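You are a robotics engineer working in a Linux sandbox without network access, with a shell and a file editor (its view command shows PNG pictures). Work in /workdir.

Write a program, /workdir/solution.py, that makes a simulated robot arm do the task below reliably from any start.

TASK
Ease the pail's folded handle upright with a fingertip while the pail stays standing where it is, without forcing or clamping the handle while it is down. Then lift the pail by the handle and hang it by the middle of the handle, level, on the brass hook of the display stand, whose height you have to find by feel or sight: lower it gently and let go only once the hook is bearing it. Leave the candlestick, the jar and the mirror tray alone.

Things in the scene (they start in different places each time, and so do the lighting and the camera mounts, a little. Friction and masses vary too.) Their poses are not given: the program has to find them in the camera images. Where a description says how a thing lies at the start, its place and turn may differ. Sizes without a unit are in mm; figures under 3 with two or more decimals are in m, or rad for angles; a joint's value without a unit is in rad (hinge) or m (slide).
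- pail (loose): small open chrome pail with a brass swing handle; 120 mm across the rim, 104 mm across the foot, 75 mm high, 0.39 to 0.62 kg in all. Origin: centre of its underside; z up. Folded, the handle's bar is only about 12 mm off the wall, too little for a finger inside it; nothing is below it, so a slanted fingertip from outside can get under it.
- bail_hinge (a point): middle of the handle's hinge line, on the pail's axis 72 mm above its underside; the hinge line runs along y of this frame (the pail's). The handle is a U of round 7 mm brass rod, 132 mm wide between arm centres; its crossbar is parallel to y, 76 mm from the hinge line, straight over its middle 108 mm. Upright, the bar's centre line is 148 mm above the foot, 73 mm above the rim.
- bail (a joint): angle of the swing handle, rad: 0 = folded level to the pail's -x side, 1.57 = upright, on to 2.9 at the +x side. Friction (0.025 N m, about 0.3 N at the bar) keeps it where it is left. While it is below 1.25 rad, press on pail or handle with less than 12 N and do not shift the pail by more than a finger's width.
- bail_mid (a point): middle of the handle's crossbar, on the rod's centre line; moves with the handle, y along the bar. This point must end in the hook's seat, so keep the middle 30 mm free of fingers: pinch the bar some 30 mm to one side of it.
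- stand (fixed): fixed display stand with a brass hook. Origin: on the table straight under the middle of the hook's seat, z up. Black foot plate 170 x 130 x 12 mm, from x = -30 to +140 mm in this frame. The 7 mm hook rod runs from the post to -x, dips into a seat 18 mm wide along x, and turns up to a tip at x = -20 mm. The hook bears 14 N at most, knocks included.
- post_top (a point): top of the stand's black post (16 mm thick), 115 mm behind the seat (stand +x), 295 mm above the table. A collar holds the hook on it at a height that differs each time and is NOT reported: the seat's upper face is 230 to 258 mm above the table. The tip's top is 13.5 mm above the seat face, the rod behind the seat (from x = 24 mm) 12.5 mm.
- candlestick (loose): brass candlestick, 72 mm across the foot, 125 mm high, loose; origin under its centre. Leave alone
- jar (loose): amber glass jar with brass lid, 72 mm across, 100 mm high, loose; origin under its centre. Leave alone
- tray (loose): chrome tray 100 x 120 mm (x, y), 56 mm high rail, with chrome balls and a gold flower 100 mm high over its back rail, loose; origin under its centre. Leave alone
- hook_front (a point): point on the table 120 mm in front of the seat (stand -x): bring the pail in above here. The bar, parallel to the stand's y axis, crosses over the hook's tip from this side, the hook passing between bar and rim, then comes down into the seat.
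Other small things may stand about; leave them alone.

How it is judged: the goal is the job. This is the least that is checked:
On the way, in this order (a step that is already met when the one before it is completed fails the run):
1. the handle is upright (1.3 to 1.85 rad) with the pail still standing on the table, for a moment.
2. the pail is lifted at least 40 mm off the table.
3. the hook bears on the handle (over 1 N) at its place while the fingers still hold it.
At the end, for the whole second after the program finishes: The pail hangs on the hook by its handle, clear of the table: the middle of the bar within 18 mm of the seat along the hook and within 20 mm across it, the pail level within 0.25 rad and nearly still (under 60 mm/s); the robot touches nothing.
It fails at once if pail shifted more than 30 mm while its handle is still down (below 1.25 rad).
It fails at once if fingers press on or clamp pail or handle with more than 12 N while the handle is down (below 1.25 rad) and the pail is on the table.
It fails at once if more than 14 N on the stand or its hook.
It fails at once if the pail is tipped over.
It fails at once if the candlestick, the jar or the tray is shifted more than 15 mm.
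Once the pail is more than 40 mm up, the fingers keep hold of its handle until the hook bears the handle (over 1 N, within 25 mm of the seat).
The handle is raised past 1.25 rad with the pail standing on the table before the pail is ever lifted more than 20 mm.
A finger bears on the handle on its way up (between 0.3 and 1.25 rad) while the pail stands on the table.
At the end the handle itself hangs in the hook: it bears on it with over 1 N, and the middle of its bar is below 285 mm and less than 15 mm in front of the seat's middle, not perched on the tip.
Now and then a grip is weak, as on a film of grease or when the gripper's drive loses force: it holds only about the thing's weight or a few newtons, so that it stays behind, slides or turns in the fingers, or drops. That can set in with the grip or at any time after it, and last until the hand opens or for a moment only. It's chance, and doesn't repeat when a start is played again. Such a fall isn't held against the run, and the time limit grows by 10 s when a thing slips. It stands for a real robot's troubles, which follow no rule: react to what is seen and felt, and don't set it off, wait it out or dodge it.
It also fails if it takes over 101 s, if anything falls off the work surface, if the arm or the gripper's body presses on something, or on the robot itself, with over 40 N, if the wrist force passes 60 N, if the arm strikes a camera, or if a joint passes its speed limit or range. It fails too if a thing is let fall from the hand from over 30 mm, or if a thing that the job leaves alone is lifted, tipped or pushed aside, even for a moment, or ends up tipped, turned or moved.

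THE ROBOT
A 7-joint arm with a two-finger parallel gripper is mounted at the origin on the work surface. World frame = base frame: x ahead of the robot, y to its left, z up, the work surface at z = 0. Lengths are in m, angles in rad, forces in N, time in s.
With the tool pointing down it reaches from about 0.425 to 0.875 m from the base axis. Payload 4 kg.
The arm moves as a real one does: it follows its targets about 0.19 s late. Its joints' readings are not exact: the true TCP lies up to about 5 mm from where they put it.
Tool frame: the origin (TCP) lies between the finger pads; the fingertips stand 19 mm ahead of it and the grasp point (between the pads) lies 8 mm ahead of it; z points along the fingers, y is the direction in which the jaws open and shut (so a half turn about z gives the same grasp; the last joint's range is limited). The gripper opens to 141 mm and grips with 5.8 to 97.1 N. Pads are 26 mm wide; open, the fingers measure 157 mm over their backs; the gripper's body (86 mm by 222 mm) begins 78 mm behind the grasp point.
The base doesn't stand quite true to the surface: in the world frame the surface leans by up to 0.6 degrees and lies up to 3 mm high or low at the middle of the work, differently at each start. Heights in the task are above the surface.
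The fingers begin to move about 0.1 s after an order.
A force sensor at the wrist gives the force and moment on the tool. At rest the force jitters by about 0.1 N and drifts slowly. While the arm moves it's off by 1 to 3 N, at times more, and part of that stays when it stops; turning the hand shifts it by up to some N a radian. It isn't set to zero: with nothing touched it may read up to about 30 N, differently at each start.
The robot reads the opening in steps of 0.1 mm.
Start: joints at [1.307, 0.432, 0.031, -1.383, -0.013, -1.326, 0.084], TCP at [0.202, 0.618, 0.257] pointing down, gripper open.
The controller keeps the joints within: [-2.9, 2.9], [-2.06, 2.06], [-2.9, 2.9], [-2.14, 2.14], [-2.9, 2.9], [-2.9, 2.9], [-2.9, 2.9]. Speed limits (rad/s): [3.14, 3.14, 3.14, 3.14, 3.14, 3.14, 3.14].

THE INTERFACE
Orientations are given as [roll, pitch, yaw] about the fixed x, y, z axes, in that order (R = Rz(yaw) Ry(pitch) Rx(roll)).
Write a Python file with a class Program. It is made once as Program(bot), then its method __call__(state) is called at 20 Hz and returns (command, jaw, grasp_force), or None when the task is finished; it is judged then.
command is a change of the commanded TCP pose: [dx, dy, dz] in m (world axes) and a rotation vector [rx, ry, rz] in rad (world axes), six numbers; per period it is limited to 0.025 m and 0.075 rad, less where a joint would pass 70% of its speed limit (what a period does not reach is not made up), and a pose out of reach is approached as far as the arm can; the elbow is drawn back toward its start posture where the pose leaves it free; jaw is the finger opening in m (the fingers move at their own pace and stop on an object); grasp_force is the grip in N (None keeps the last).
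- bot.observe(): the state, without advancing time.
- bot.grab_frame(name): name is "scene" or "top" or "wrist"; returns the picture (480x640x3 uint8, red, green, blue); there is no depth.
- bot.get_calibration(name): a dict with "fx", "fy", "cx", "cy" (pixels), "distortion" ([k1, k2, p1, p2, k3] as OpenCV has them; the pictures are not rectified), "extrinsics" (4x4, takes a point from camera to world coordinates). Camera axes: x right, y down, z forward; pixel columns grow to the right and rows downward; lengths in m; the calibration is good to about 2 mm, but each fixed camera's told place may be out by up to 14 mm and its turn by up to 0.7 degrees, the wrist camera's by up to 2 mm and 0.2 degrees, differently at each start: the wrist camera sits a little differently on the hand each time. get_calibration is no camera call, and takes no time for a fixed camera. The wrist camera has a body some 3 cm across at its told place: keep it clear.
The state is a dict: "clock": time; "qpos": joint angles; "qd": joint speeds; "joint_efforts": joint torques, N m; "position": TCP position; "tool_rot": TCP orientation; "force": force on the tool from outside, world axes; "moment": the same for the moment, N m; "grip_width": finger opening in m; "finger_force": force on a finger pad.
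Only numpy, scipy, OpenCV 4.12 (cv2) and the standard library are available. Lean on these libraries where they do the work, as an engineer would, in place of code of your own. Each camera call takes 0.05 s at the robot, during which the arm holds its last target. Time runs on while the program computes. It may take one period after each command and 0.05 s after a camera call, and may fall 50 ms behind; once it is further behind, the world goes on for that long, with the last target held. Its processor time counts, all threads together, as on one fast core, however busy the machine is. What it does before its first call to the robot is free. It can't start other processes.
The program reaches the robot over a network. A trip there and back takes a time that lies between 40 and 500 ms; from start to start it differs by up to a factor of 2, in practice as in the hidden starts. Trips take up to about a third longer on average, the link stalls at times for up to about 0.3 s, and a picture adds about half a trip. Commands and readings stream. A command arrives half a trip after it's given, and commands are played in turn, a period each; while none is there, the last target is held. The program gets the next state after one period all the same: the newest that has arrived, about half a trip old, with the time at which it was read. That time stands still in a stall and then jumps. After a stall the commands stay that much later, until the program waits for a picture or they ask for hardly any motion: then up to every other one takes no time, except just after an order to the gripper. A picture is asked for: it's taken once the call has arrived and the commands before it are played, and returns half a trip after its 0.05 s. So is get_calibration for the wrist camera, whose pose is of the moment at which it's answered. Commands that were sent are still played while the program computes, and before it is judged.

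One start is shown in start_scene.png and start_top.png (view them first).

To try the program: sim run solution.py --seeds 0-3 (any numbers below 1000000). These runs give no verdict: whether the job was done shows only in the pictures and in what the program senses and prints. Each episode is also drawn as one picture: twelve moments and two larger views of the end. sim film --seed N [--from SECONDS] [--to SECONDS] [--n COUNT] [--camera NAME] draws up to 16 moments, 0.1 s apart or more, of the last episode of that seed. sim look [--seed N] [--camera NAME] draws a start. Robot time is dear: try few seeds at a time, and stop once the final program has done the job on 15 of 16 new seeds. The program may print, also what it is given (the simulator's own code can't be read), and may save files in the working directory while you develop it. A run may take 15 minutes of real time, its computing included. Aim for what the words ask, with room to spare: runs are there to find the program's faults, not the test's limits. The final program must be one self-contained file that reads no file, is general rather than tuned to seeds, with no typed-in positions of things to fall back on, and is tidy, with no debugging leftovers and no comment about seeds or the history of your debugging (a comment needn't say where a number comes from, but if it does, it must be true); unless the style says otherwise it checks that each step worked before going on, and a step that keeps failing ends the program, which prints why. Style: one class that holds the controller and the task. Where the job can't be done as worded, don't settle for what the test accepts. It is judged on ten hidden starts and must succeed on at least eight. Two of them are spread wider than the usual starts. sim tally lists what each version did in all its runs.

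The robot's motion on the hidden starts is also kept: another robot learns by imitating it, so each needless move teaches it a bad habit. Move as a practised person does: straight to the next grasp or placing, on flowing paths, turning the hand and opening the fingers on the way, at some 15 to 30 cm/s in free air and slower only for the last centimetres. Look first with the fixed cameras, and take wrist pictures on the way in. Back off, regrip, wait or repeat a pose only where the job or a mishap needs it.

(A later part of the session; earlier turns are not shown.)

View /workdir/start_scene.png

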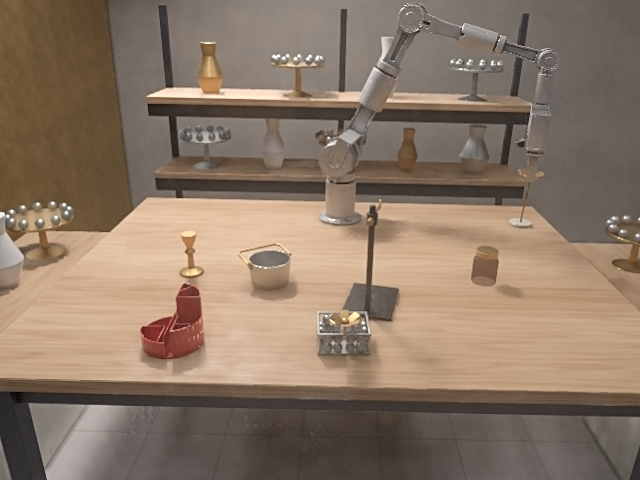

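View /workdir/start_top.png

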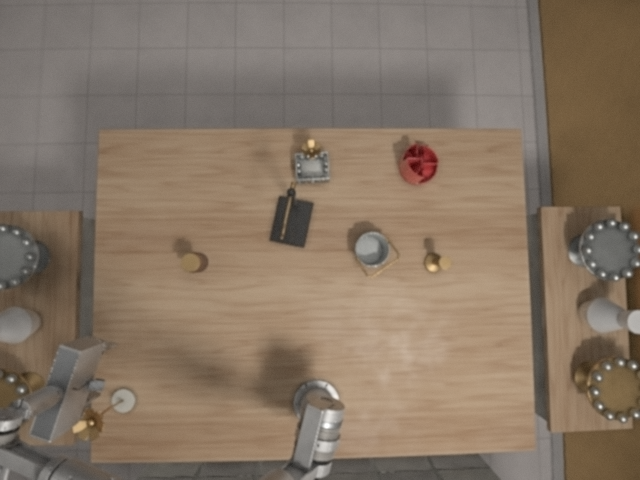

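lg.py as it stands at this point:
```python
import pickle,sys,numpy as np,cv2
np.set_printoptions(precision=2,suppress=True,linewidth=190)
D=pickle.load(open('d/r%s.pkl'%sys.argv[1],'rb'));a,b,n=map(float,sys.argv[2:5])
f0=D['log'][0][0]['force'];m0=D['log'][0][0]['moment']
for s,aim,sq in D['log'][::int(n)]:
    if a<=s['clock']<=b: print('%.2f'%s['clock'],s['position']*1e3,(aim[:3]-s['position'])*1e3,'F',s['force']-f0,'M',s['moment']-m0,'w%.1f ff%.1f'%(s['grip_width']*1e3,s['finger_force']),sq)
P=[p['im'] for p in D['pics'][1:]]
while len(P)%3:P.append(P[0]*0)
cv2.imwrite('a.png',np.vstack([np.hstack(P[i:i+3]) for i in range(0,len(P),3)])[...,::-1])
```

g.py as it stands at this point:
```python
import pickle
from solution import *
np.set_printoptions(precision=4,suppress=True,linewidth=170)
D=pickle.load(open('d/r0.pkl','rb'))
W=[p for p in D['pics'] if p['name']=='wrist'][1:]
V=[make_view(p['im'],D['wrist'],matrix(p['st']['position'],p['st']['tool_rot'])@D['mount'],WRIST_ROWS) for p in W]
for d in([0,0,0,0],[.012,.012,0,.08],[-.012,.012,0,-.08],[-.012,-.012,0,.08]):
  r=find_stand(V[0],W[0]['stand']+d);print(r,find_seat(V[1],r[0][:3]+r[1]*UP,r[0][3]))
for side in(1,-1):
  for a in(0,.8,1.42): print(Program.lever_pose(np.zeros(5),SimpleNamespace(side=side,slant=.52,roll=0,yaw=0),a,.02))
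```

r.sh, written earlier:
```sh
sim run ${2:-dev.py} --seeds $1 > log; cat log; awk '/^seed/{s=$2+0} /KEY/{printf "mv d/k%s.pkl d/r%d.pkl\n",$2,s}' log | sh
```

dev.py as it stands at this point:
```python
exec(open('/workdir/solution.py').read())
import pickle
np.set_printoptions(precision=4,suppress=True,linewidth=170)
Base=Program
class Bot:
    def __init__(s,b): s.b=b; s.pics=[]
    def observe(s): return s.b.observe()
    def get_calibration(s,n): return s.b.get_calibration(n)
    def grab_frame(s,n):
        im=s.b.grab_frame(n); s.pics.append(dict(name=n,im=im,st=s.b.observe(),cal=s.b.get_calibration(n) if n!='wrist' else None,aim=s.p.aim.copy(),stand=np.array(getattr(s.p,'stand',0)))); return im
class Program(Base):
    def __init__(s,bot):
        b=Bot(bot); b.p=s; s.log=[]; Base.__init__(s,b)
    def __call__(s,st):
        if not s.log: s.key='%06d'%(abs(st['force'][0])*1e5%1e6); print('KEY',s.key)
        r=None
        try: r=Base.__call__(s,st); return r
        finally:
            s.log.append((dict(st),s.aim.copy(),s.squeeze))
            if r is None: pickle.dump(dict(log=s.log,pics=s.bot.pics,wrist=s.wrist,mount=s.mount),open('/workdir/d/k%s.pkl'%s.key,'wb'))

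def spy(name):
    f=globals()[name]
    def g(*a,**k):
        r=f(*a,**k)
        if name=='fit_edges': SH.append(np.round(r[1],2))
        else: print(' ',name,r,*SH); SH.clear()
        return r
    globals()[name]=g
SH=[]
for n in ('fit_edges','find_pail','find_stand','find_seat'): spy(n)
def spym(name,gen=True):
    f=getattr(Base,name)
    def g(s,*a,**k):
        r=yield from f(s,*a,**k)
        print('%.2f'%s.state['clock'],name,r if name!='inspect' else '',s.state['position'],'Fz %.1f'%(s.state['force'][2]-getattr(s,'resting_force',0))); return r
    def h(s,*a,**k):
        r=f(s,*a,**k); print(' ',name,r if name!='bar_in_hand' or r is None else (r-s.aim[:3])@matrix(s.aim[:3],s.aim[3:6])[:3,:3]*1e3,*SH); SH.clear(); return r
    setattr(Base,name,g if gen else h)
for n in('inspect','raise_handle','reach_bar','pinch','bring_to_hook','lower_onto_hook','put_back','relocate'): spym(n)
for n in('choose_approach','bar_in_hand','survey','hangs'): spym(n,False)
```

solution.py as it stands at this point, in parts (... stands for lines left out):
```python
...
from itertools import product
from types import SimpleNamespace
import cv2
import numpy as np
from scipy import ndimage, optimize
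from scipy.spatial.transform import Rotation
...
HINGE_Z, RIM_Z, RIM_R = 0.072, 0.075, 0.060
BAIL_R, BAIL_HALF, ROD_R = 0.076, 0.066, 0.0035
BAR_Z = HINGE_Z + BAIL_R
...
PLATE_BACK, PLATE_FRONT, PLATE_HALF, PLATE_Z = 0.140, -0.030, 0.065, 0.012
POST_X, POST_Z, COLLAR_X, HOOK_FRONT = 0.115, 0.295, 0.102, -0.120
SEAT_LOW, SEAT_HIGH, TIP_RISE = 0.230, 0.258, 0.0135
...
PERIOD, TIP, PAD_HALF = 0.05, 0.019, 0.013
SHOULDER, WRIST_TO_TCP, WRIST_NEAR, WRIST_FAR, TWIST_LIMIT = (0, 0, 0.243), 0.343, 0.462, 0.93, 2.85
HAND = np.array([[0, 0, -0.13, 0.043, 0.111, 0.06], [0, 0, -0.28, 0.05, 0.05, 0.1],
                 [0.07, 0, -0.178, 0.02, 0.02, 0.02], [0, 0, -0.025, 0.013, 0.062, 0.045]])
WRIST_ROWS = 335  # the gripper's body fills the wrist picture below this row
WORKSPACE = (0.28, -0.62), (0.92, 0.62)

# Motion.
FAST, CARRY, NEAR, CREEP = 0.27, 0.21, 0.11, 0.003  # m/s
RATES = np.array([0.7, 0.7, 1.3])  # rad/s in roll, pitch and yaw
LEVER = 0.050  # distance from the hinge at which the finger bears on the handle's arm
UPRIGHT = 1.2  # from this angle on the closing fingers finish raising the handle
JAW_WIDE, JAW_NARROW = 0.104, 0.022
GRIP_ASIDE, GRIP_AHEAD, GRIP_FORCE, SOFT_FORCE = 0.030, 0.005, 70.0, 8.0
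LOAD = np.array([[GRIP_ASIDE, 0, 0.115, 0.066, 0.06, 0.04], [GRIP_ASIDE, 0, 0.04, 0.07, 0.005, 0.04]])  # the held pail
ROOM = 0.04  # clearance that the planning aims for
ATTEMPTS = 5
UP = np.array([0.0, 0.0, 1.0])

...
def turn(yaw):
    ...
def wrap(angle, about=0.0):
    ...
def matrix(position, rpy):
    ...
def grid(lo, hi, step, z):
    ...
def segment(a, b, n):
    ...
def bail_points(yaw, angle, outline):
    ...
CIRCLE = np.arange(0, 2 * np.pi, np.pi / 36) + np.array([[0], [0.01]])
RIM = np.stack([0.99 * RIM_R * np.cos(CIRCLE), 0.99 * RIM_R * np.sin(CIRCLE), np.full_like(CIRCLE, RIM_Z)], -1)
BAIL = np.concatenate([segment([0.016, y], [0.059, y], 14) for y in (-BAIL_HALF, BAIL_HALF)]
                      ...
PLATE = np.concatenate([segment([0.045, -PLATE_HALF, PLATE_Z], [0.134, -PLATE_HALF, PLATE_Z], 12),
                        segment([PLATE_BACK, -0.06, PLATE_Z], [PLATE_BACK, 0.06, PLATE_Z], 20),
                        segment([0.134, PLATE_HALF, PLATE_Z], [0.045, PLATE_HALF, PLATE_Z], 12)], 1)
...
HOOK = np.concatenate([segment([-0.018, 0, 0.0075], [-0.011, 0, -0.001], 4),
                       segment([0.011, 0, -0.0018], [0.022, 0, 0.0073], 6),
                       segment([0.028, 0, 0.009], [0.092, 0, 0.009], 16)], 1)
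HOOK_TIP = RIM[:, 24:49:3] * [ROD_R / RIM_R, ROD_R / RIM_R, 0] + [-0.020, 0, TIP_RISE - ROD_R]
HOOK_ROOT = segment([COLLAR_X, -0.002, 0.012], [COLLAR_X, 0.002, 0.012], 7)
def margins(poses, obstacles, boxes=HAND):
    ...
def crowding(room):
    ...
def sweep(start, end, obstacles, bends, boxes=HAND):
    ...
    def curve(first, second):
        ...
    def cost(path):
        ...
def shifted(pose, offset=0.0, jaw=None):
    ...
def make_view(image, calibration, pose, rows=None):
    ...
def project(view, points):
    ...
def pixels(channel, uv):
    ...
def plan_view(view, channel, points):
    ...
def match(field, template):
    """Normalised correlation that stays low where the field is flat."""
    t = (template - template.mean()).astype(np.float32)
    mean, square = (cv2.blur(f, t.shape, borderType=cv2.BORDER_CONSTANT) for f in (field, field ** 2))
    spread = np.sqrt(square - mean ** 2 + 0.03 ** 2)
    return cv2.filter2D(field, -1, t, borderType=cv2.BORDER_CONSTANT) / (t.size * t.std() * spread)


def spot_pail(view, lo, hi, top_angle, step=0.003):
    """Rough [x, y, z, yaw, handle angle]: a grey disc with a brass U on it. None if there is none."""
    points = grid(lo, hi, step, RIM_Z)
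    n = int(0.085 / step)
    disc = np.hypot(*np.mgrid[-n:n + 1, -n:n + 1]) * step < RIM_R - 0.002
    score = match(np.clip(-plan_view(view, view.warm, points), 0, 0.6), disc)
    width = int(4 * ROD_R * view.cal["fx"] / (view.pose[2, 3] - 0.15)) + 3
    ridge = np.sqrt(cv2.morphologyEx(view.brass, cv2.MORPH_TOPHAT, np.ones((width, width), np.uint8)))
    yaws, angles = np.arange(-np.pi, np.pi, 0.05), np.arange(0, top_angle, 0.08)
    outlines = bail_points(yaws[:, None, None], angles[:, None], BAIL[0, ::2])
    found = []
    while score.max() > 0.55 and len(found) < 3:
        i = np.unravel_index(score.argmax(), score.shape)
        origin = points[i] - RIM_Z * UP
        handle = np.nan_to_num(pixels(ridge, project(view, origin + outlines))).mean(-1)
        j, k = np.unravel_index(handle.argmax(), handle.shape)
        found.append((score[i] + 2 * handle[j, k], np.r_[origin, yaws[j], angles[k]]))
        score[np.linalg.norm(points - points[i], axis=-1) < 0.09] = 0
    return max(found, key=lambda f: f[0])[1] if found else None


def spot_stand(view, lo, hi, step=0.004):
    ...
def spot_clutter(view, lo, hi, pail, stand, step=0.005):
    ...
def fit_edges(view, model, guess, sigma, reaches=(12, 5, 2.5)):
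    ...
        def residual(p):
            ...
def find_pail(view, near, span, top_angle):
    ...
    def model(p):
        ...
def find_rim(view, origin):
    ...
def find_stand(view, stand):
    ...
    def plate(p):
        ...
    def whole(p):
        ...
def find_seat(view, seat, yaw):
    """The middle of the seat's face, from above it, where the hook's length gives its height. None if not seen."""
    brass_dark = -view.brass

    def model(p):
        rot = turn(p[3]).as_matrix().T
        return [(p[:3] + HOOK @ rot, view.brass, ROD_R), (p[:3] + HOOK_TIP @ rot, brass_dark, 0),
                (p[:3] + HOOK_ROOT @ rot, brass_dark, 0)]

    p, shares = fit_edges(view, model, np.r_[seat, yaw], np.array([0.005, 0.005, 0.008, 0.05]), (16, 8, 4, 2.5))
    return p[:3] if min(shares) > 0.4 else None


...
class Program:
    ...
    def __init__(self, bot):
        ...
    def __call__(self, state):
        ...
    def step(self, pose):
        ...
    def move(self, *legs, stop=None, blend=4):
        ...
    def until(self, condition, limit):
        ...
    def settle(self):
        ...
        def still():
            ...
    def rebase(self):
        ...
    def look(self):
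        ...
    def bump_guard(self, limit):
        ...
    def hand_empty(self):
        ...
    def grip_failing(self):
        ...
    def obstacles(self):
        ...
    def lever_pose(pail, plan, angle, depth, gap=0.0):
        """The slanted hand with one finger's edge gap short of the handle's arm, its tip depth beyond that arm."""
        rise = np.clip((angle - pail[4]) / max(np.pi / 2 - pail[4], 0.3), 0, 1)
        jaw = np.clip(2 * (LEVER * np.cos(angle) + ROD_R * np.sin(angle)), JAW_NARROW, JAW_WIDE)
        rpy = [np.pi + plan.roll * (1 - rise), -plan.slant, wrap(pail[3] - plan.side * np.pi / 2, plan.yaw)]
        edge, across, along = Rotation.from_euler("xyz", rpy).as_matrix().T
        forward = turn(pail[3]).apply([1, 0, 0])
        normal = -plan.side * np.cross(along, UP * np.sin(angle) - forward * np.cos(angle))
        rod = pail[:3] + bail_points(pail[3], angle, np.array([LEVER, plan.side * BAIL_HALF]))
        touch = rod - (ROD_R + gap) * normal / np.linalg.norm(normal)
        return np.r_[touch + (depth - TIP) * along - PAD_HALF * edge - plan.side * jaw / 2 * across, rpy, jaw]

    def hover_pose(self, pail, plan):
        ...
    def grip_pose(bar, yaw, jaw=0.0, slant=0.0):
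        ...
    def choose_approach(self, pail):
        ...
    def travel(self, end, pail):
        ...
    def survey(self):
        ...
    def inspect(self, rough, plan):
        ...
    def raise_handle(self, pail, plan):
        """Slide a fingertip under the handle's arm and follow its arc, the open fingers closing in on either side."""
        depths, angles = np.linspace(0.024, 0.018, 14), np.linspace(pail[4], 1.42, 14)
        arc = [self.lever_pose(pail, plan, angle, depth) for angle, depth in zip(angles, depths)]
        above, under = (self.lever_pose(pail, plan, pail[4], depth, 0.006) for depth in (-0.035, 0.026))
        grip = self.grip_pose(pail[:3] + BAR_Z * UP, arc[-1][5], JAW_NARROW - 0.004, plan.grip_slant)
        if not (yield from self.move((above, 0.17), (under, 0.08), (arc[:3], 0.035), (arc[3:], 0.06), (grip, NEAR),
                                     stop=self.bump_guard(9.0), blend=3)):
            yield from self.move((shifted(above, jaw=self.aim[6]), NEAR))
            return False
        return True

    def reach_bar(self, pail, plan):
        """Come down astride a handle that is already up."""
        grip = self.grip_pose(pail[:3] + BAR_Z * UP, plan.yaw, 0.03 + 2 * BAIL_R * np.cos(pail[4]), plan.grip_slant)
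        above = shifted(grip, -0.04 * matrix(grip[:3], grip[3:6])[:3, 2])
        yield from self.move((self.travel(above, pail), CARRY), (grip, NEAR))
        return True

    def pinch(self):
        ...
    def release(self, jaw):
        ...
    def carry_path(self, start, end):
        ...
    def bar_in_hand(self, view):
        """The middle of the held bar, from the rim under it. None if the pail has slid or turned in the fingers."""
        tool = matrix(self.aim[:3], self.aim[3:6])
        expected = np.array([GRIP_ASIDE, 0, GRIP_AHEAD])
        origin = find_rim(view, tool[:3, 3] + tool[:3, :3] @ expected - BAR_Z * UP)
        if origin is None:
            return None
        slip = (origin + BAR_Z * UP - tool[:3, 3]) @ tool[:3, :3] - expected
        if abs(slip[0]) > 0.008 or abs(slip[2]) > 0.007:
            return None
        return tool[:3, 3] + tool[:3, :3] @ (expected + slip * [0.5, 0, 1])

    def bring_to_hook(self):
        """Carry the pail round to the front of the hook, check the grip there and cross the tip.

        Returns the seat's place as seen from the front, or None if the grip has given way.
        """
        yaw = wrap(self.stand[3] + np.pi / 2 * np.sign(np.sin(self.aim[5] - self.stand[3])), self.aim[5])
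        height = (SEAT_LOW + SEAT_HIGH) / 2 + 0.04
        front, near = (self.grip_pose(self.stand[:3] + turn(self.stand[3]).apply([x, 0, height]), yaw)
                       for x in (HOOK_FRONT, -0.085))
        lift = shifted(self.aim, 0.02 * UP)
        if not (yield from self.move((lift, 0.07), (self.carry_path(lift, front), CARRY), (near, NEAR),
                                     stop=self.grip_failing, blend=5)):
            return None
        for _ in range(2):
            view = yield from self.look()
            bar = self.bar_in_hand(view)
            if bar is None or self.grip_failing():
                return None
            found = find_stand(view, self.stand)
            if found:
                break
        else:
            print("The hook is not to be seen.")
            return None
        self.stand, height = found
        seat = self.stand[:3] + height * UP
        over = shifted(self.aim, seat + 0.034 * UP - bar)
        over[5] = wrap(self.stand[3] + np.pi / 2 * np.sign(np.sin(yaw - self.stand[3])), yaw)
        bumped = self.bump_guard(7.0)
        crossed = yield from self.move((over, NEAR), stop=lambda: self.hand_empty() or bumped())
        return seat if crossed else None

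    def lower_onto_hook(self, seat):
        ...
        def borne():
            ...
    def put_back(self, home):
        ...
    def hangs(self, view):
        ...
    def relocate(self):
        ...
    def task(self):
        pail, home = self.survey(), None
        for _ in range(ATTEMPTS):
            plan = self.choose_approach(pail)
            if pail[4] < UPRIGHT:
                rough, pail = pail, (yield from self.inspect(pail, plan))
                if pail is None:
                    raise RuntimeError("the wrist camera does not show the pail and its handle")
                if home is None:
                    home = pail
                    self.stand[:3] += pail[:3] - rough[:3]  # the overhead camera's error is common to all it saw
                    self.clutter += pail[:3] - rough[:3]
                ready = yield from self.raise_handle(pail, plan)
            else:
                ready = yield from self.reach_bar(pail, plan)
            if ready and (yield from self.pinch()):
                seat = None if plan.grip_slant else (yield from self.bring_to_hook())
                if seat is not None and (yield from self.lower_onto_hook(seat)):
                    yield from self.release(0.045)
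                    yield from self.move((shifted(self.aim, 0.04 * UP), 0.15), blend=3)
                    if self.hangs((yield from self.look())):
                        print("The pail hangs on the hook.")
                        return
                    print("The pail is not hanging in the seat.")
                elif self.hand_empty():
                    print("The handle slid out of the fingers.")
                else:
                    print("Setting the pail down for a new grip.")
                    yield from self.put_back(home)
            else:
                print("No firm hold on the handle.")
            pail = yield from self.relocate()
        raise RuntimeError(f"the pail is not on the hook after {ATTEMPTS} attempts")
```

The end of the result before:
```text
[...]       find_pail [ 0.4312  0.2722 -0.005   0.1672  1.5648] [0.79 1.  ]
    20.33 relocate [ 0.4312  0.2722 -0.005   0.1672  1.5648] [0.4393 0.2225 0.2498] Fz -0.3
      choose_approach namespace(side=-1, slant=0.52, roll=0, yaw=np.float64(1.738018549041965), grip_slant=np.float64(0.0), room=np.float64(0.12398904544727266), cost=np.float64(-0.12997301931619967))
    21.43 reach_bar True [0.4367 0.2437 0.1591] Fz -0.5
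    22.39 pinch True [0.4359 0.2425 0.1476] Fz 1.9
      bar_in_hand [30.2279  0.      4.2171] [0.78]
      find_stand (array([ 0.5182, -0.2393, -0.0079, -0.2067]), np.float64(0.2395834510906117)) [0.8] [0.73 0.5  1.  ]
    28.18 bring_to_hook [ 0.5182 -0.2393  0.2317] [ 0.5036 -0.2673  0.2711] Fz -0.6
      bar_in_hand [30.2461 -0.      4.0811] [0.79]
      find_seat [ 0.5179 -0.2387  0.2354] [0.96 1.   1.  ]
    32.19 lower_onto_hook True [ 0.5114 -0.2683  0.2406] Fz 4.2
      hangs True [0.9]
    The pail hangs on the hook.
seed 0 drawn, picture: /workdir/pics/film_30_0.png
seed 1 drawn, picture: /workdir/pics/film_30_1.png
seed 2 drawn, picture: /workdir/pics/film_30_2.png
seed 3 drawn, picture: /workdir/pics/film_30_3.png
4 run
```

```bash
cd /workdir; python3 lg.py 0 7.3 10.8 2 | cut -c1-150; python3 lg.py 1 27.9 30.6 1; cat > g.py <<'E'
import pickle,sys
from solution import *
O=[]
g=lambda a,k:np.dstack([np.clip(128+k*(a-np.median(a[:270])),0,255).astype(np.uint8)]*3)
for s in sys.argv[1:]:
  D=pickle.load(open('d/r%s.pkl'%s,'rb'))
  W=D['pics'][-3:-1]
  V=[make_view(p['im'],D['wrist'],None,WRIST_ROWS) for p in W]
  O.append(np.hstack([a[60:300,:] for a in (W[0]['im'],W[1]['im'],g(V[1].brass,400))]))
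cv2.imwrite('a.png',np.vstack(O)[...,::-1])
E
python3 g.py 0 1 2 3
```

View /workdir/a.png

```text
7.37 [ 610.76 -287.88   86.98] [  2.45  11.06 -21.79] F [-0.49 -0.42  4.25] M [-0.86  0.3  -0.01] w100.2 ff0.0 8.0
7.47 [ 611.8  -283.98   80.21] [  2.3   10.5  -18.98] F [-1.19 -0.    3.96] M [-0.87  0.29 -0.03] w100.2 ff0.0 8.0
7.57 [ 612.44 -280.78   73.35] [  2.38   9.75 -11.71] F [-0.65 -0.32  3.49] M [-0.87  0.31  0.  ] w100.2 ff0.0 8.0
7.66 [ 613.01 -277.76   67.58] [ 2.27  8.02 -3.11] F [-1.07 -0.66  3.66] M [-0.85  0.3  -0.  ] w100.2 ff0.0 8.0
7.77 [ 613.63 -274.55   63.29] [1.83 5.06 4.52] F [-0.98 -0.19  3.6 ] M [-0.87  0.3  -0.02] w100.2 ff0.0 8.0
7.87 [ 614.27 -271.89   61.8 ] [1.26 2.26 9.61] F [-0.48 -0.47  4.24] M [-0.86  0.29 -0.04] w100.1 ff0.0 8.0
7.95 [ 614.55 -269.85   61.37] [ 1.07  0.02 14.37] F [-0.7  -0.28  3.65] M [-0.88  0.26 -0.02] w100.0 ff0.0 8.0
8.07 [ 615.45 -269.25   64.06] [ 0.25 -0.81 17.14] F [-0.83  0.18  3.78] M [-0.88  0.28 -0.02] w99.3 ff0.1 8.0
8.15 [ 615.2  -269.39   67.27] [ 0.57 -0.91 19.89] F [-1.31 -1.17  2.87] M [-1.04  0.26 -0.01] w98.5 ff0.3 8.0
8.27 [ 614.23 -268.94   72.67] [ 1.58 -1.58 20.49] F [-0.54 -0.77  2.67] M [-1.04  0.27 -0.  ] w95.9 ff0.3 8.0
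8.36 [ 613.87 -269.1    77.84] [ 1.9  -1.58 21.31] F [-1.54 -1.61  3.15] M [-0.99  0.36  0.05] w92.6 ff0.3 8.0
8.45 [ 614.02 -270.29   83.69] [ 1.62 -0.44 21.46] F [-1.94 -0.58  3.44] M [-0.96  0.36  0.03] w87.8 ff0.3 8.0
8.56 [ 613.71 -272.38   90.49] [ 1.8   2.26 20.59] F [-1.92 -1.72  2.74] M [-1.06  0.44  0.09] w80.1 ff0.4 8.0
8.65 [ 613.86 -273.26   96.31] [ 2.1   5.99 20.36] F [-1.44 -2.05  2.46] M [-0.96  0.39  0.05] w71.5 ff0.3 8.0
8.76 [ 613.77 -274.03  102.99] [ 3.47 12.17 18.9 ] F [ 0.11 -0.16  3.11] M [-0.97  0.36  0.05] w58.2 ff0.3 8.0
8.84 [ 613.07 -275.13  107.73] [ 5.76 19.58 19.24] F [-2.78 -1.74  1.93] M [-1.13  0.49  0.07] w46.6 ff0.4 8.0
8.96 [ 615.55 -271.78  115.85] [ 4.87 22.57 16.19] F [-1.59 -3.33  2.67] M [-1.19  0.37  0.02] w30.0 ff0.6 8.0
9.07 [ 617.68 -264.82  121.83] [ 4.35 21.97 15.29] F [-2.04 -2.02  2.68] M [-1.01  0.37  0.04] w22.0 ff0.5 8.0
9.17 [ 619.57 -257.83  127.17] [ 4.05 21.34 15.02] F [-0.77 -1.37  1.99] M [-0.82  0.34  0.03] w20.7 ff0.4 8.0
9.27 [ 621.62 -250.24  132.46] [ 3.59 20.01 14.73] F [-0.44 -0.96  2.19] M [-0.64  0.3   0.02] w20.1 ff0.2 8.0
9.37 [ 624.59 -241.06  137.6 ] [ 1.86 15.79 13.54] F [-1.05 -0.14  1.93] M [-0.48  0.21  0.04] w19.5 ff0.2 8.0
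9.45 [ 627.08 -232.27  141.76] [-0.1   9.12 11.08] F [-0.98 -0.46  2.17] M [-0.43  0.22  0.01] w19.1 ff0.2 8.0
9.57 [ 630.04 -220.75  147.33] [-2.98 -2.13  5.72] F [0.32 1.36 1.11] M [-0.06  0.09  0.02] w18.4 ff0.2 8.0
9.67 [ 630.83 -214.95  151.24] [-3.77 -7.93  1.81] F [-0.34  0.16  1.54] M [-0.05  0.06  0.02] w18.1 ff0.0 8.0
9.76 [ 631.21 -212.54  153.33] [ -4.15 -10.34  -0.28] F [-0.13  1.3   0.57] M [0.07 0.01 0.  ] w18.0 ff0.0 8.0
9.86 [ 630.14 -215.3   153.78] [-3.09 -7.58 -0.73] F [-1.    0.23  0.22] M [0.02 0.03 0.  ] w18.0 ff0.0 8.0
9.96 [ 628.51 -219.03  153.55] [-1.45 -3.86 -0.5 ] F [-1.21  0.01 -0.37] M [-0.02  0.04  0.01] w18.0 ff0.0 8.0
10.06 [ 627.67 -221.    153.34] [-0.61 -1.88 -0.29] F [-0.63  0.63 -0.02] M [0.   0.04 0.  ] w18.0 ff0.0 8.0
10.16 [ 627.47 -221.48  153.16] [0. 0. 0.] F [-0.56  0.59 -0.07] M [0.01 0.   0.  ] w18.0 ff0.0 8.0
10.26 [ 627.31 -221.86  153.04] [0.16 0.38 0.12] F [-0.89  0.47 -0.22] M [ 0.02  0.02 -0.  ] w18.0 ff0.0 8.0
10.36 [ 627.02 -222.6   152.97] [0.45 1.12 0.2 ] F [-0.48  0.    0.04] M [0.01 0.03 0.02] w18.0 ff0.0 8.0
10.45 [ 626.69 -223.1   152.92] [0.78 1.63 0.24] F [-0.55  0.76  0.01] M [0.08 0.06 0.01] w11.2 ff0.2 8.0
10.56 [ 626.69 -223.43  153.21] [ 0.77  1.95 -0.05] F [ 0.    0.68 -0.26] M [ 0.09  0.01 -0.16] w6.7 ff8.0 70.0
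10.67 [ 626.74 -223.58  153.2 ] [0.72 2.1  0.01] F [-0.22  0.52  0.13] M [ 0.1   0.03 -0.  ] w5.8 ff69.9 70.0
10.77 [ 626.75 -223.59  153.18] [0.71 2.11 0.68] F [-0.62  0.21  1.15] M [ 0.06  0.06 -0.02] w5.8 ff69.9 70.0
27.93 [ 565.48 -145.75  279.61] [17.21 -1.09 -1.04] F [ 1.    0.9  -5.57] M [-0.19  0.02  0.01] w5.7 ff70.0 70.0
27.98 [ 569.53 -145.91  279.24] [13.16 -0.93 -0.66] F [ 0.96  0.73 -6.03] M [-0.19  0.05  0.01] w5.7 ff70.0 70.0
28.03 [ 574.82 -146.16  278.78] [ 7.87 -0.68 -0.2 ] F [ 1.4   1.71 -6.08] M [-0.18  0.05  0.01] w5.7 ff70.0 70.0
28.07 [ 577.28 -146.24  278.61] [ 5.41 -0.59 -0.03] F [ 2.31  0.77 -5.86] M [-0.24 -0.08  0.01] w5.7 ff70.0 70.0
28.13 [ 580.06 -146.14  278.4 ] [ 2.63 -0.7   0.17] F [ 2.38  1.51 -5.57] M [-0.19 -0.14  0.01] w5.7 ff70.0 70.0
28.18 [ 581.16 -146.11  278.31] [ 1.52 -0.73  0.27] F [ 1.18  1.38 -6.01] M [-0.15 -0.05 -0.  ] w5.7 ff70.0 70.0
28.23 [ 581.67 -146.21  278.26] [ 1.02 -0.63  0.32] F [ 1.33  1.   -6.16] M [-0.18  0.04  0.  ] w5.7 ff70.0 70.0
28.27 [ 581.8  -146.35  278.23] [-0.61 -0.25 -0.24] F [ 1.02  0.59 -6.18] M [-0.2   0.08  0.01] w5.7 ff70.0 70.0
28.64 [ 581.4  -146.62  278.1 ] [-0.21  0.01 -0.67] F [ 0.72  0.53 -5.97] M [-0.18  0.09  0.04] w5.7 ff70.0 70.0
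28.68 [ 581.6  -146.67  278.08] [-0.43  0.01 -1.96] F [ 0.81  0.8  -6.11] M [-0.2   0.05  0.  ] w5.7 ff70.0 70.0
28.74 [ 581.93 -146.75  278.08] [-0.78  0.02 -4.14] F [ 0.79  1.04 -5.94] M [-0.2   0.04  0.01] w5.7 ff70.0 70.0
28.79 [ 582.1  -146.78  278.05] [-0.99 -0.03 -7.05] F [ 0.95  1.04 -5.93] M [-0.18  0.07  0.01] w5.7 ff70.0 70.0
28.84 [ 582.32 -146.82  278.03] [ -1.25  -0.09 -10.4 ] F [ 0.76  1.02 -5.94] M [-0.18  0.08  0.02] w5.7 ff70.0 70.0
28.89 [ 582.74 -146.9   278.  ] [ -1.71  -0.12 -13.87] F [ 0.73  1.01 -5.81] M [-0.19  0.09  0.01] w5.7 ff70.0 70.0
28.94 [ 583.44 -147.03  277.96] [ -2.46  -0.08 -17.24] F [ 0.38  1.23 -5.64] M [-0.17  0.14  0.02] w5.7 ff70.0 70.0
28.99 [ 584.18 -147.24  277.53] [ -3.24   0.03 -19.86] F [ 1.34  1.12 -4.74] M [-0.18  0.04  0.02] w5.7 ff70.0 70.0
29.04 [ 584.35 -147.34  276.04] [ -3.44   0.06 -20.76] F [ 1.57  1.16 -5.84] M [-0.18  0.03  0.01] w5.7 ff70.0 70.0
29.09 [ 584.28 -147.4   273.89] [ -3.39   0.07 -20.16] F [ 1.22  0.72 -5.57] M [-0.19  0.01 -0.  ] w5.7 ff70.0 70.0
29.14 [ 583.85 -147.41  270.94] [ -2.97   0.06 -17.97] F [ 1.26  1.06 -5.54] M [-0.2   0.03  0.02] w5.7 ff70.0 70.0
29.18 [ 583.34 -147.38  268.1 ] [ -2.46   0.02 -15.38] F [ 0.25  1.32 -5.51] M [-0.2   0.06  0.  ] w5.7 ff70.0 70.0
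29.23 [ 582.6  -147.33  264.64] [ -1.72  -0.03 -11.96] F [-0.54  1.46 -6.45] M [-0.17  0.15  0.04] w5.7 ff70.0 70.0
29.29 [ 582.22 -147.37  260.92] [-1.34  0.01 -8.39] F [ 0.24  0.6  -6.39] M [-0.17  0.13  0.01] w5.7 ff70.0 70.0
29.34 [ 582.04 -147.42  258.29] [-1.16  0.06 -5.91] F [ 0.42  0.71 -6.45] M [-0.2   0.1   0.02] w5.7 ff70.0 70.0
29.39 [ 582.01 -147.49  256.35] [-1.13  0.14 -4.12] F [ 0.75  1.34 -6.43] M [-0.2   0.07  0.02] w5.7 ff70.0 70.0
29.44 [ 582.02 -147.55  255.04] [-1.14  0.19 -2.96] F [ 0.76  1.22 -6.32] M [-0.19  0.06  0.02] w5.7 ff70.0 70.0
29.48 [ 582.05 -147.58  254.34] [-1.18  0.22 -2.4 ] F [ 0.78  1.08 -6.07] M [-0.18  0.02  0.01] w5.7 ff70.0 70.0
29.54 [ 582.1  -147.61  253.7 ] [-1.22  0.26 -1.92] F [ 1.04  1.11 -5.98] M [-0.19  0.06  0.02] w5.7 ff70.0 70.0
29.59 [ 582.09 -147.63  253.33] [-1.21  0.27 -1.69] F [ 1.34  1.05 -5.84] M [-0.18  0.07  0.01] w5.7 ff70.0 70.0
29.64 [ 582.08 -147.64  253.03] [-1.2   0.28 -1.54] F [ 1.09  1.06 -5.85] M [-0.19  0.08  0.02] w5.7 ff70.0 70.0
29.68 [ 582.08 -147.64  252.8 ] [-1.2   0.28 -1.47] F [ 1.15  1.14 -5.96] M [-0.17  0.07 -0.01] w5.7 ff70.0 70.0
29.74 [ 582.08 -147.63  252.51] [-1.2   0.27 -1.33] F [ 0.83  1.07 -5.74] M [-0.17  0.07  0.01] w5.7 ff70.0 70.0
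29.78 [ 582.06 -147.63  252.31] [-1.18  0.27 -1.28] F [ 0.68  1.06 -5.85] M [-0.2   0.06  0.02] w5.7 ff70.0 70.0
29.84 [ 582.05 -147.62  252.05] [-1.17  0.26 -1.17] F [ 0.96  0.84 -5.78] M [-0.21  0.06  0.  ] w5.7 ff70.0 70.0
29.88 [ 582.04 -147.62  251.91] [-1.16  0.27 -1.18] F [ 0.87  1.03 -5.8 ] M [-0.19  0.08  0.01] w5.7 ff70.0 70.0
29.94 [ 582.03 -147.62  251.63] [-1.15  0.26 -1.05] F [ 0.94  1.08 -5.83] M [-0.17  0.06  0.03] w5.7 ff70.0 70.0
29.98 [ 582.03 -147.62  251.47] [-1.15  0.26 -1.04] F [ 0.97  1.04 -5.93] M [-0.18  0.07  0.01] w5.7 ff70.0 70.0
30.04 [ 582.04 -147.63  251.32] [-1.16  0.27 -1.04] F [ 0.82  1.07 -4.87] M [-0.14  0.08  0.02] w5.7 ff70.0 70.0
30.08 [ 582.05 -147.64  251.23] [-1.17  0.28 -0.95] F [ 0.54  1.09 -4.24] M [-0.12  0.11  0.03] w5.7 ff70.0 70.0
30.14 [ 582.13 -147.65  251.13] [-1.25  0.29 -0.85] F [ 0.48  1.22 -3.43] M [-0.08  0.12  0.03] w5.7 ff70.0 70.0
30.18 [ 582.23 -147.66  251.06] [-1.35  0.3  -0.78] F [ 0.31  1.53 -2.98] M [-0.05  0.1   0.02] w5.7 ff70.0 70.0
30.24 [ 582.23 -147.66  250.95] [-1.35  0.3  -0.67] F [ 0.33  1.66 -1.81] M [0.01 0.19 0.03] w5.7 ff70.0 70.0
30.29 [ 582.21 -147.67  250.85] [0. 0. 0.] F [ 0.13  1.48 -0.69] M [0.03 0.24 0.04] w5.7 ff70.0 8.0
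30.33 [ 582.2  -147.68  250.78] [0.01 0.   0.07] F [-0.09  1.56 -0.11] M [0.08 0.27 0.04] w5.7 ff70.0 8.0
30.39 [ 582.2  -147.68  250.69] [0.01 0.01 0.16] F [-0.31  1.83  0.77] M [0.12 0.3  0.07] w5.7 ff70.0 8.0
30.43 [ 582.47 -147.73  250.6 ] [-0.26  0.05  0.25] F [1.01 1.52 0.62] M [0.09 0.12 0.02] w6.7 ff8.0 8.0
30.48 [ 582.57 -147.71  250.53] [-0.36  0.03  0.32] F [0.76 1.56 0.79] M [0.06 0.13 0.04] w6.7 ff8.0 8.0
30.54 [ 582.67 -147.75  250.34] [-0.46  0.07  0.51] F [ 1.27  1.18 -0.04] M [-0.    0.01  0.02] w9.8 ff0.0 8.0
30.59 [ 582.55 -147.76  250.18] [-0.34  0.08  0.68] F [1.1  1.2  0.05] M [0.01 0.03 0.01] w15.5 ff0.0 8.0
```

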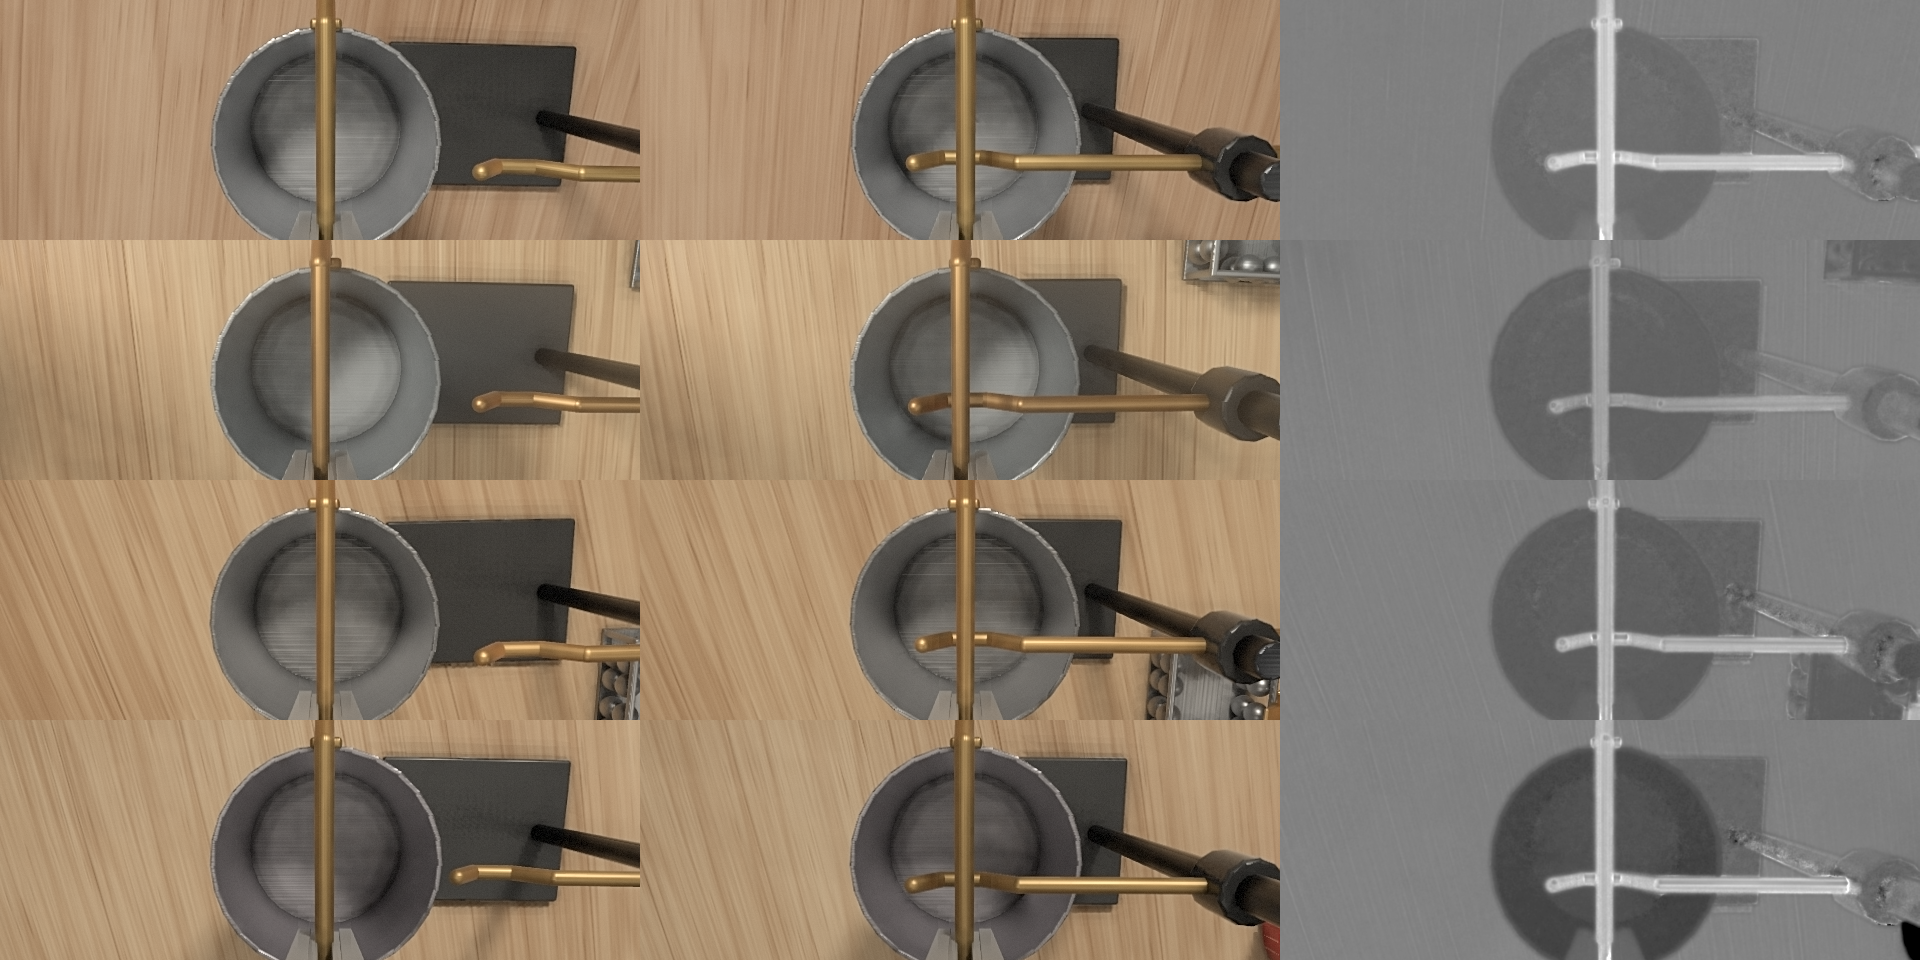

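```bash
cd /workdir; python3 - <<'E'
s=open('solution.py').read()
def rep(a,b):
    global s
    assert s.count(a)==1,a
    s=s.replace(a,b)
rep("np.sqrt(square - mean ** 2 + 0.03 ** 2)","np.sqrt(square - mean ** 2 + 0.03 ** 2)")
rep("np.sqrt(cv2.morphologyEx(view.brass, cv2.MORPH_TOPHAT, np.ones((width, width), np.uint8)))","np.sqrt(np.abs(cv2.morphologyEx(view.brass, cv2.MORPH_TOPHAT, np.ones((width, width), np.uint8))))")
rep("width = int(4 * ROD_R * view.cal[\"fx\"] / (view.pose[2, 3] - 0.15)) + 3","width = 2 * int(2 * ROD_R * view.cal[\"fx\"] / (view.pose[2, 3] - BAR_Z)) + 5")
rep("JAW_WIDE, JAW_NARROW = 0.104, 0.022","JAW_WIDE, JAW_ASTRIDE = 0.104, 0.040")
rep("np.clip(2 * (LEVER * np.cos(angle) + ROD_R * np.sin(angle)), JAW_NARROW, JAW_WIDE)","2 * (LEVER * np.cos(angle) + ROD_R * np.sin(angle))")
rep("np.linspace(pail[4], 1.42, 14)","np.linspace(pail[4], 1.48, 14)")
rep("arc[-1][5], JAW_NARROW - 0.004, plan.grip_slant)","arc[-1][5], JAW_ASTRIDE, plan.grip_slant)\n        top, free = shifted(arc[-1], 0.004 * UP), shifted(arc[-1], 0.010 * UP, JAW_ASTRIDE)")
rep("""(arc[3:], 0.06), (grip, NEAR),
                                     stop""","""(arc[3:], 0.06),
                                     ([top, free], 0.03), (free + 0.8 * (grip - free), NEAR), (grip, 0.035),
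                                     stop""")
rep("0.03 + 2 * BAIL_R * np.cos(pail[4])","JAW_ASTRIDE + 2 * BAIL_R * np.cos(pail[4])")
rep("""    brass_dark = -view.brass

    def model""","""    off_rod = -view.warm - 0.5 * view.light

    def model""")
rep("""(p[:3] + HOOK_TIP @ rot, brass_dark, 0),
                (p[:3] + HOOK_ROOT @ rot, brass_dark, 0)]""","""(p[:3] + HOOK_TIP @ rot, -view.warm, 0),
                (p[:3] + HOOK_ROOT @ rot, off_rod, 0)]""")
rep("""        return tool[:3, 3] + tool[:3, :3] @ (expected + slip * [0.5, 0, 1])
""","""        middle = tool[:3, 3] + tool[:3, :3] @ (expected + slip * [0.5, 0, 1])
        rod = segment(middle, middle + 0.04 * tool[:3, 0], 12)
        aside, _ = fit_edges(view, lambda p: [(rod + p * tool[:3, 1], view.warm, ROD_R)], [0.0], np.array([0.002]), (9, 3))
        return middle + aside * tool[:3, 1]
""")
open('solution.py','w').write(s)
s=open('dev.py').read()
s=s.replace("'find_seat')","'find_seat','find_rim')").replace("        else: print(","        elif name=='find_rim': print('  rim',None if r is None else (r-a[1])@PR[0].rot()*1e3,*SH); SH.clear()\n        else: print(").replace("SH=[]","SH=[];PR=[]").replace("b.p=s;","b.p=s; PR.append(s);").replace("    def __call__(s,st):","    def rot(s): return matrix(s.aim[:3],s.aim[3:6])[:3,:3]\n    def __call__(s,st):")
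open('dev.py','w').write(s)
E
cat > g.py <<'E'
import pickle,sys
from solution import *
np.set_printoptions(precision=1,suppress=True,linewidth=170)
for s in sys.argv[1:]:
  D=pickle.load(open('d/r%s.pkl'%s,'rb'))
  W=D['pics'][-3:-1]
  V=[make_view(p['im'],D['wrist'],matrix(p['st']['position'],p['st']['tool_rot'])@D['mount'],WRIST_ROWS) for p in W]
  r=find_stand(V[0],W[1]['stand']);seat=find_seat(V[1],r[0][:3]+r[1]*UP,r[0][3])
  P=Program.__new__(Program);P.aim=np.r_[W[1]['st']['position'],W[1]['st']['tool_rot'],0];bar=P.bar_in_hand(V[1])
  L=[l for l in D['log'] if l[0]['clock']>W[1]['st']['clock']]
  f=np.array([l[0]['force'][2] for l in L]);f-=f[:4].mean();z=np.array([l[0]['position'][2] for l in L])
  i=np.argmax(f>2.5)
  print(s,'front-top %.1f'%((r[0][2]+r[1]-seat[2])*1e3),'contact-pred %.1f'%((z[i]-(P.aim[2]+seat[2]+ROD_R-bar[2]))*1e3),'peak %.1f'%f.max(),'W %.1f'%np.median(f[-8:]))
E
python3 g.py 0 1 2 3;  sh r.sh 4-7; python3 g.py 4 5 6 7
```

```text
0 front-top -9.5 contact-pred -9.9 peak 8.4 W 5.5
1 front-top -2.4 contact-pred -0.0 peak 7.3 W 6.6
2 front-top -6.3 contact-pred -9.8 peak 6.4 W 6.0
3 front-top -4.0 contact-pred -2.4 peak 5.6 W 4.7
seed 4: ran (22.56 s, 0.31 s of it while the program computed)
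  peaks (forces smoothed over 0.04 s; joint_speed as a share of its limit): {'wrist_N': 5.03, 'joint_speed': 0.32}
  printed:
    KEY 959852
      survey [ 0.646  -0.095   0.     -0.1916  0.24  ]
      choose_approach namespace(side=-1, slant=0.52, roll=0, yaw=np.float64(1.379203673205093), grip_slant=np.float64(0.0), room=np.float64(0.07735715150493569), cost=np.float64(-0.12879463089366192))
      find_pail [ 0.6496 -0.1026  0.0004 -0.1622  0.2699] [0.9 1. ]
    6.03 inspect  [ 0.6211 -0.2432  0.1848] Fz 0.0
    9.78 raise_handle True [ 0.6464 -0.1264  0.1517] Fz 2.5
    11.52 pinch True [ 0.645  -0.1319  0.1536] Fz 2.9
      rim [1.4095 6.0202 0.8559] [0.74]
      bar_in_hand [30.7048 -0.6726  5.8559] [1.]
      find_stand (array([ 0.5565,  0.1335, -0.0122, -0.1975]), np.float64(0.2542453676581964)) [0.91] [0.64 1.   1.  ]
    16.50 bring_to_hook [0.5565 0.1335 0.242 ] [0.5314 0.1047 0.2836] Fz 0.2
      rim [1.5443 5.8802 0.4949] [0.78]
      bar_in_hand [30.7721 -0.6826  5.4949] [1.]
      find_seat [0.5543 0.1319 0.2476] [1. 1. 1.]
    19.35 lower_onto_hook True [0.5491 0.1019 0.258 ] Fz 4.1
      rim [ 1.5891  5.6009 -1.5525] [0.86]
      hangs True
    The pail hangs on the hook.
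seed 5: ran (22.57 s, 0.3 s of it while the program computed)
  peaks (forces smoothed over 0.04 s; joint_speed as a share of its limit): {'wrist_N': 7.1, 'joint_speed': 0.34}
  printed:
    KEY 183641
      survey [ 0.64    0.283   0.     -0.3916  0.24  ]
      choose_approach namespace(side=-1, slant=0.52, roll=0, yaw=np.float64(1.1792036732050937), grip_slant=np.float64(0.0), room=np.float64(0.1259768068184885), cost=np.float64(-0.12924824803133944))
      find_pail [ 0.639   0.2842  0.0001 -0.4179  0.1191] [0.93 1.  ]
    4.74 inspect  [0.5837 0.1434 0.1848] Fz -0.0
    8.68 raise_handle True [0.6239 0.2519 0.1529] Fz -1.3
    9.89 pinch True [0.6282 0.2571 0.1531] Fz 7.0
      rim [1.7501 6.2195 1.1133] [0.76]
      bar_in_hand [30.875   0.1297  6.1133] [1.]
      find_stand (array([ 0.5405, -0.2315, -0.0087, -0.2766]), np.float64(0.262)) [0.89] [0.91 0.71 1.  ]
    15.77 bring_to_hook [ 0.5405 -0.2315  0.2533] [ 0.5202 -0.257   0.293 ] Fz -1.0
      rim [1.954  5.8742 0.9567] [0.78]
      bar_in_hand [30.977   0.1376  5.9567] [1.]
      find_seat [ 0.5396 -0.2317  0.2516] [0.92 1.   0.71]
    19.72 lower_onto_hook True [ 0.5321 -0.262   0.2591] Fz 3.7
      rim [0.3445 4.9703 1.8626] [0.83]
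      hangs True
    The pail hangs on the hook.
seed 6: ran (28.88 s, 0.37 s of it while the program computed)
  peaks (forces smoothed over 0.04 s; joint_speed as a share of its limit): {'wrist_N': 5.66, 'joint_speed': 0.31}
  printed:
    KEY 421627
      survey [ 0.571  -0.206   0.     -0.1416  0.    ]
      choose_approach namespace(side=1, slant=0.52, roll=0, yaw=np.float64(-1.7123889803847003), grip_slant=np.float64(0.0), room=np.float64(0.07066379672274196), cost=np.float64(-0.10029112364718526))
      find_pail [ 0.567  -0.2067  0.0029 -0.1993  0.0885] [0.96 1.  ]
    5.53 inspect  [ 0.5958 -0.06    0.173 ] Fz 0.8
    9.42 raise_handle True [ 0.5703 -0.1786  0.1537] Fz -2.4
    10.82 pinch True [ 0.5736 -0.1773  0.1565] Fz 1.2
      rim [ 5.2382 -2.3687  1.126 ] [0.81]
      bar_in_hand [32.6191  0.8707  6.126 ] [1.]
      find_stand (array([ 0.5603,  0.28  , -0.0038, -0.1068]), np.float64(0.2442934453230712)) [0.93] [0.91 0.64 0.89]
    16.76 bring_to_hook [0.5603 0.28   0.2405] [0.5583 0.3114 0.2812] Fz -0.9
      rim [ 5.4328 -3.2671  1.5067] [0.79]
      bar_in_hand [32.7164  0.8585  6.5067] [1.]
      find_seat [0.5594 0.2817 0.2494] [0.81 1.   1.  ]
    23.66 lower_onto_hook True [0.5643 0.3131 0.2481] Fz 3.9
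      rim [ 2.7604 -4.2882 10.6673] [0.89]
      hangs False
    The pail is not hanging in the seat.
      find_pail None
      find_pail None
    Giving up: the pail is not standing anywhere under the hand
seed 7: ran (23.42 s, 0.3 s of it while the program computed)
  peaks (forces smoothed over 0.04 s; joint_speed as a share of its limit): {'wrist_N': 7.34, 'joint_speed': 0.38}
  printed:
    KEY 227675
      survey [ 0.595   0.238   0.     -0.1416  0.4   ]
      choose_approach namespace(side=-1, slant=0.52, roll=0, yaw=np.float64(1.4292036732050928), grip_slant=np.float64(0.0), room=np.float64(0.08903789725235153), cost=np.float64(-0.1282259574880517))
      find_pail [ 0.5941  0.2385  0.0015 -0.2702  0.0838] [0.93 1.  ]
    5.10 inspect  [0.5747 0.0909 0.1979] Fz 0.2
    9.16 raise_handle True [0.5817 0.2064 0.1539] Fz -1.2
    10.42 pinch True [0.5878 0.2098 0.1543] Fz 1.8
      rim [ 3.2004 10.8747 -0.3864] [0.85]
      bar_in_hand [31.6002 -0.7128  4.6136] [1.]
      find_stand (array([ 0.5244, -0.299 , -0.0023,  0.1928]), np.float64(0.25021743898676707)) [0.91] [0.91 0.79 0.89]
    16.76 bring_to_hook [ 0.5244 -0.299   0.2479] [ 0.5167 -0.3308  0.2867] Fz -1.0
      rim [ 3.3208 10.7789 -0.2227] [0.74]
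      bar_in_hand [31.6604 -0.6932  4.7773] [0.83]
      find_seat [ 0.5255 -0.3002  0.2459] [0.96 1.   0.71]
    20.27 lower_onto_hook True [ 0.532  -0.3312  0.2532] Fz 5.0
      rim [ 3.2429 10.6334  0.459 ] [0.79]
      hangs True
    The pail hangs on the hook.
seed 4 drawn, picture: /workdir/pics/film_34_4.png
seed 5 drawn, picture: /workdir/pics/film_34_5.png
seed 6 drawn, picture: /workdir/pics/film_34_6.png
seed 7 drawn, picture: /workdir/pics/film_34_7.png
4 run
4 front-top -5.7 contact-pred 1.5 peak 6.2 W 4.4
5 front-top 1.7 contact-pred -2.1 peak 4.7 W 4.2
Traceback (most recent call last):
  File "/workdir/g.py", line 13, in <module>
    print(s,'front-top %.1f'%((r[0][2]+r[1]-seat[2])*1e3),'contact-pred %.1f'%((z[i]-(P.aim[2]+seat[2]+ROD_R-bar[2]))*1e3),'peak %.1f'%f.max(),'W %.1f'%np.median(f[-8:]))
                                                                                                             ~~~^^^
TypeError: 'NoneType' object is not subscriptable
```

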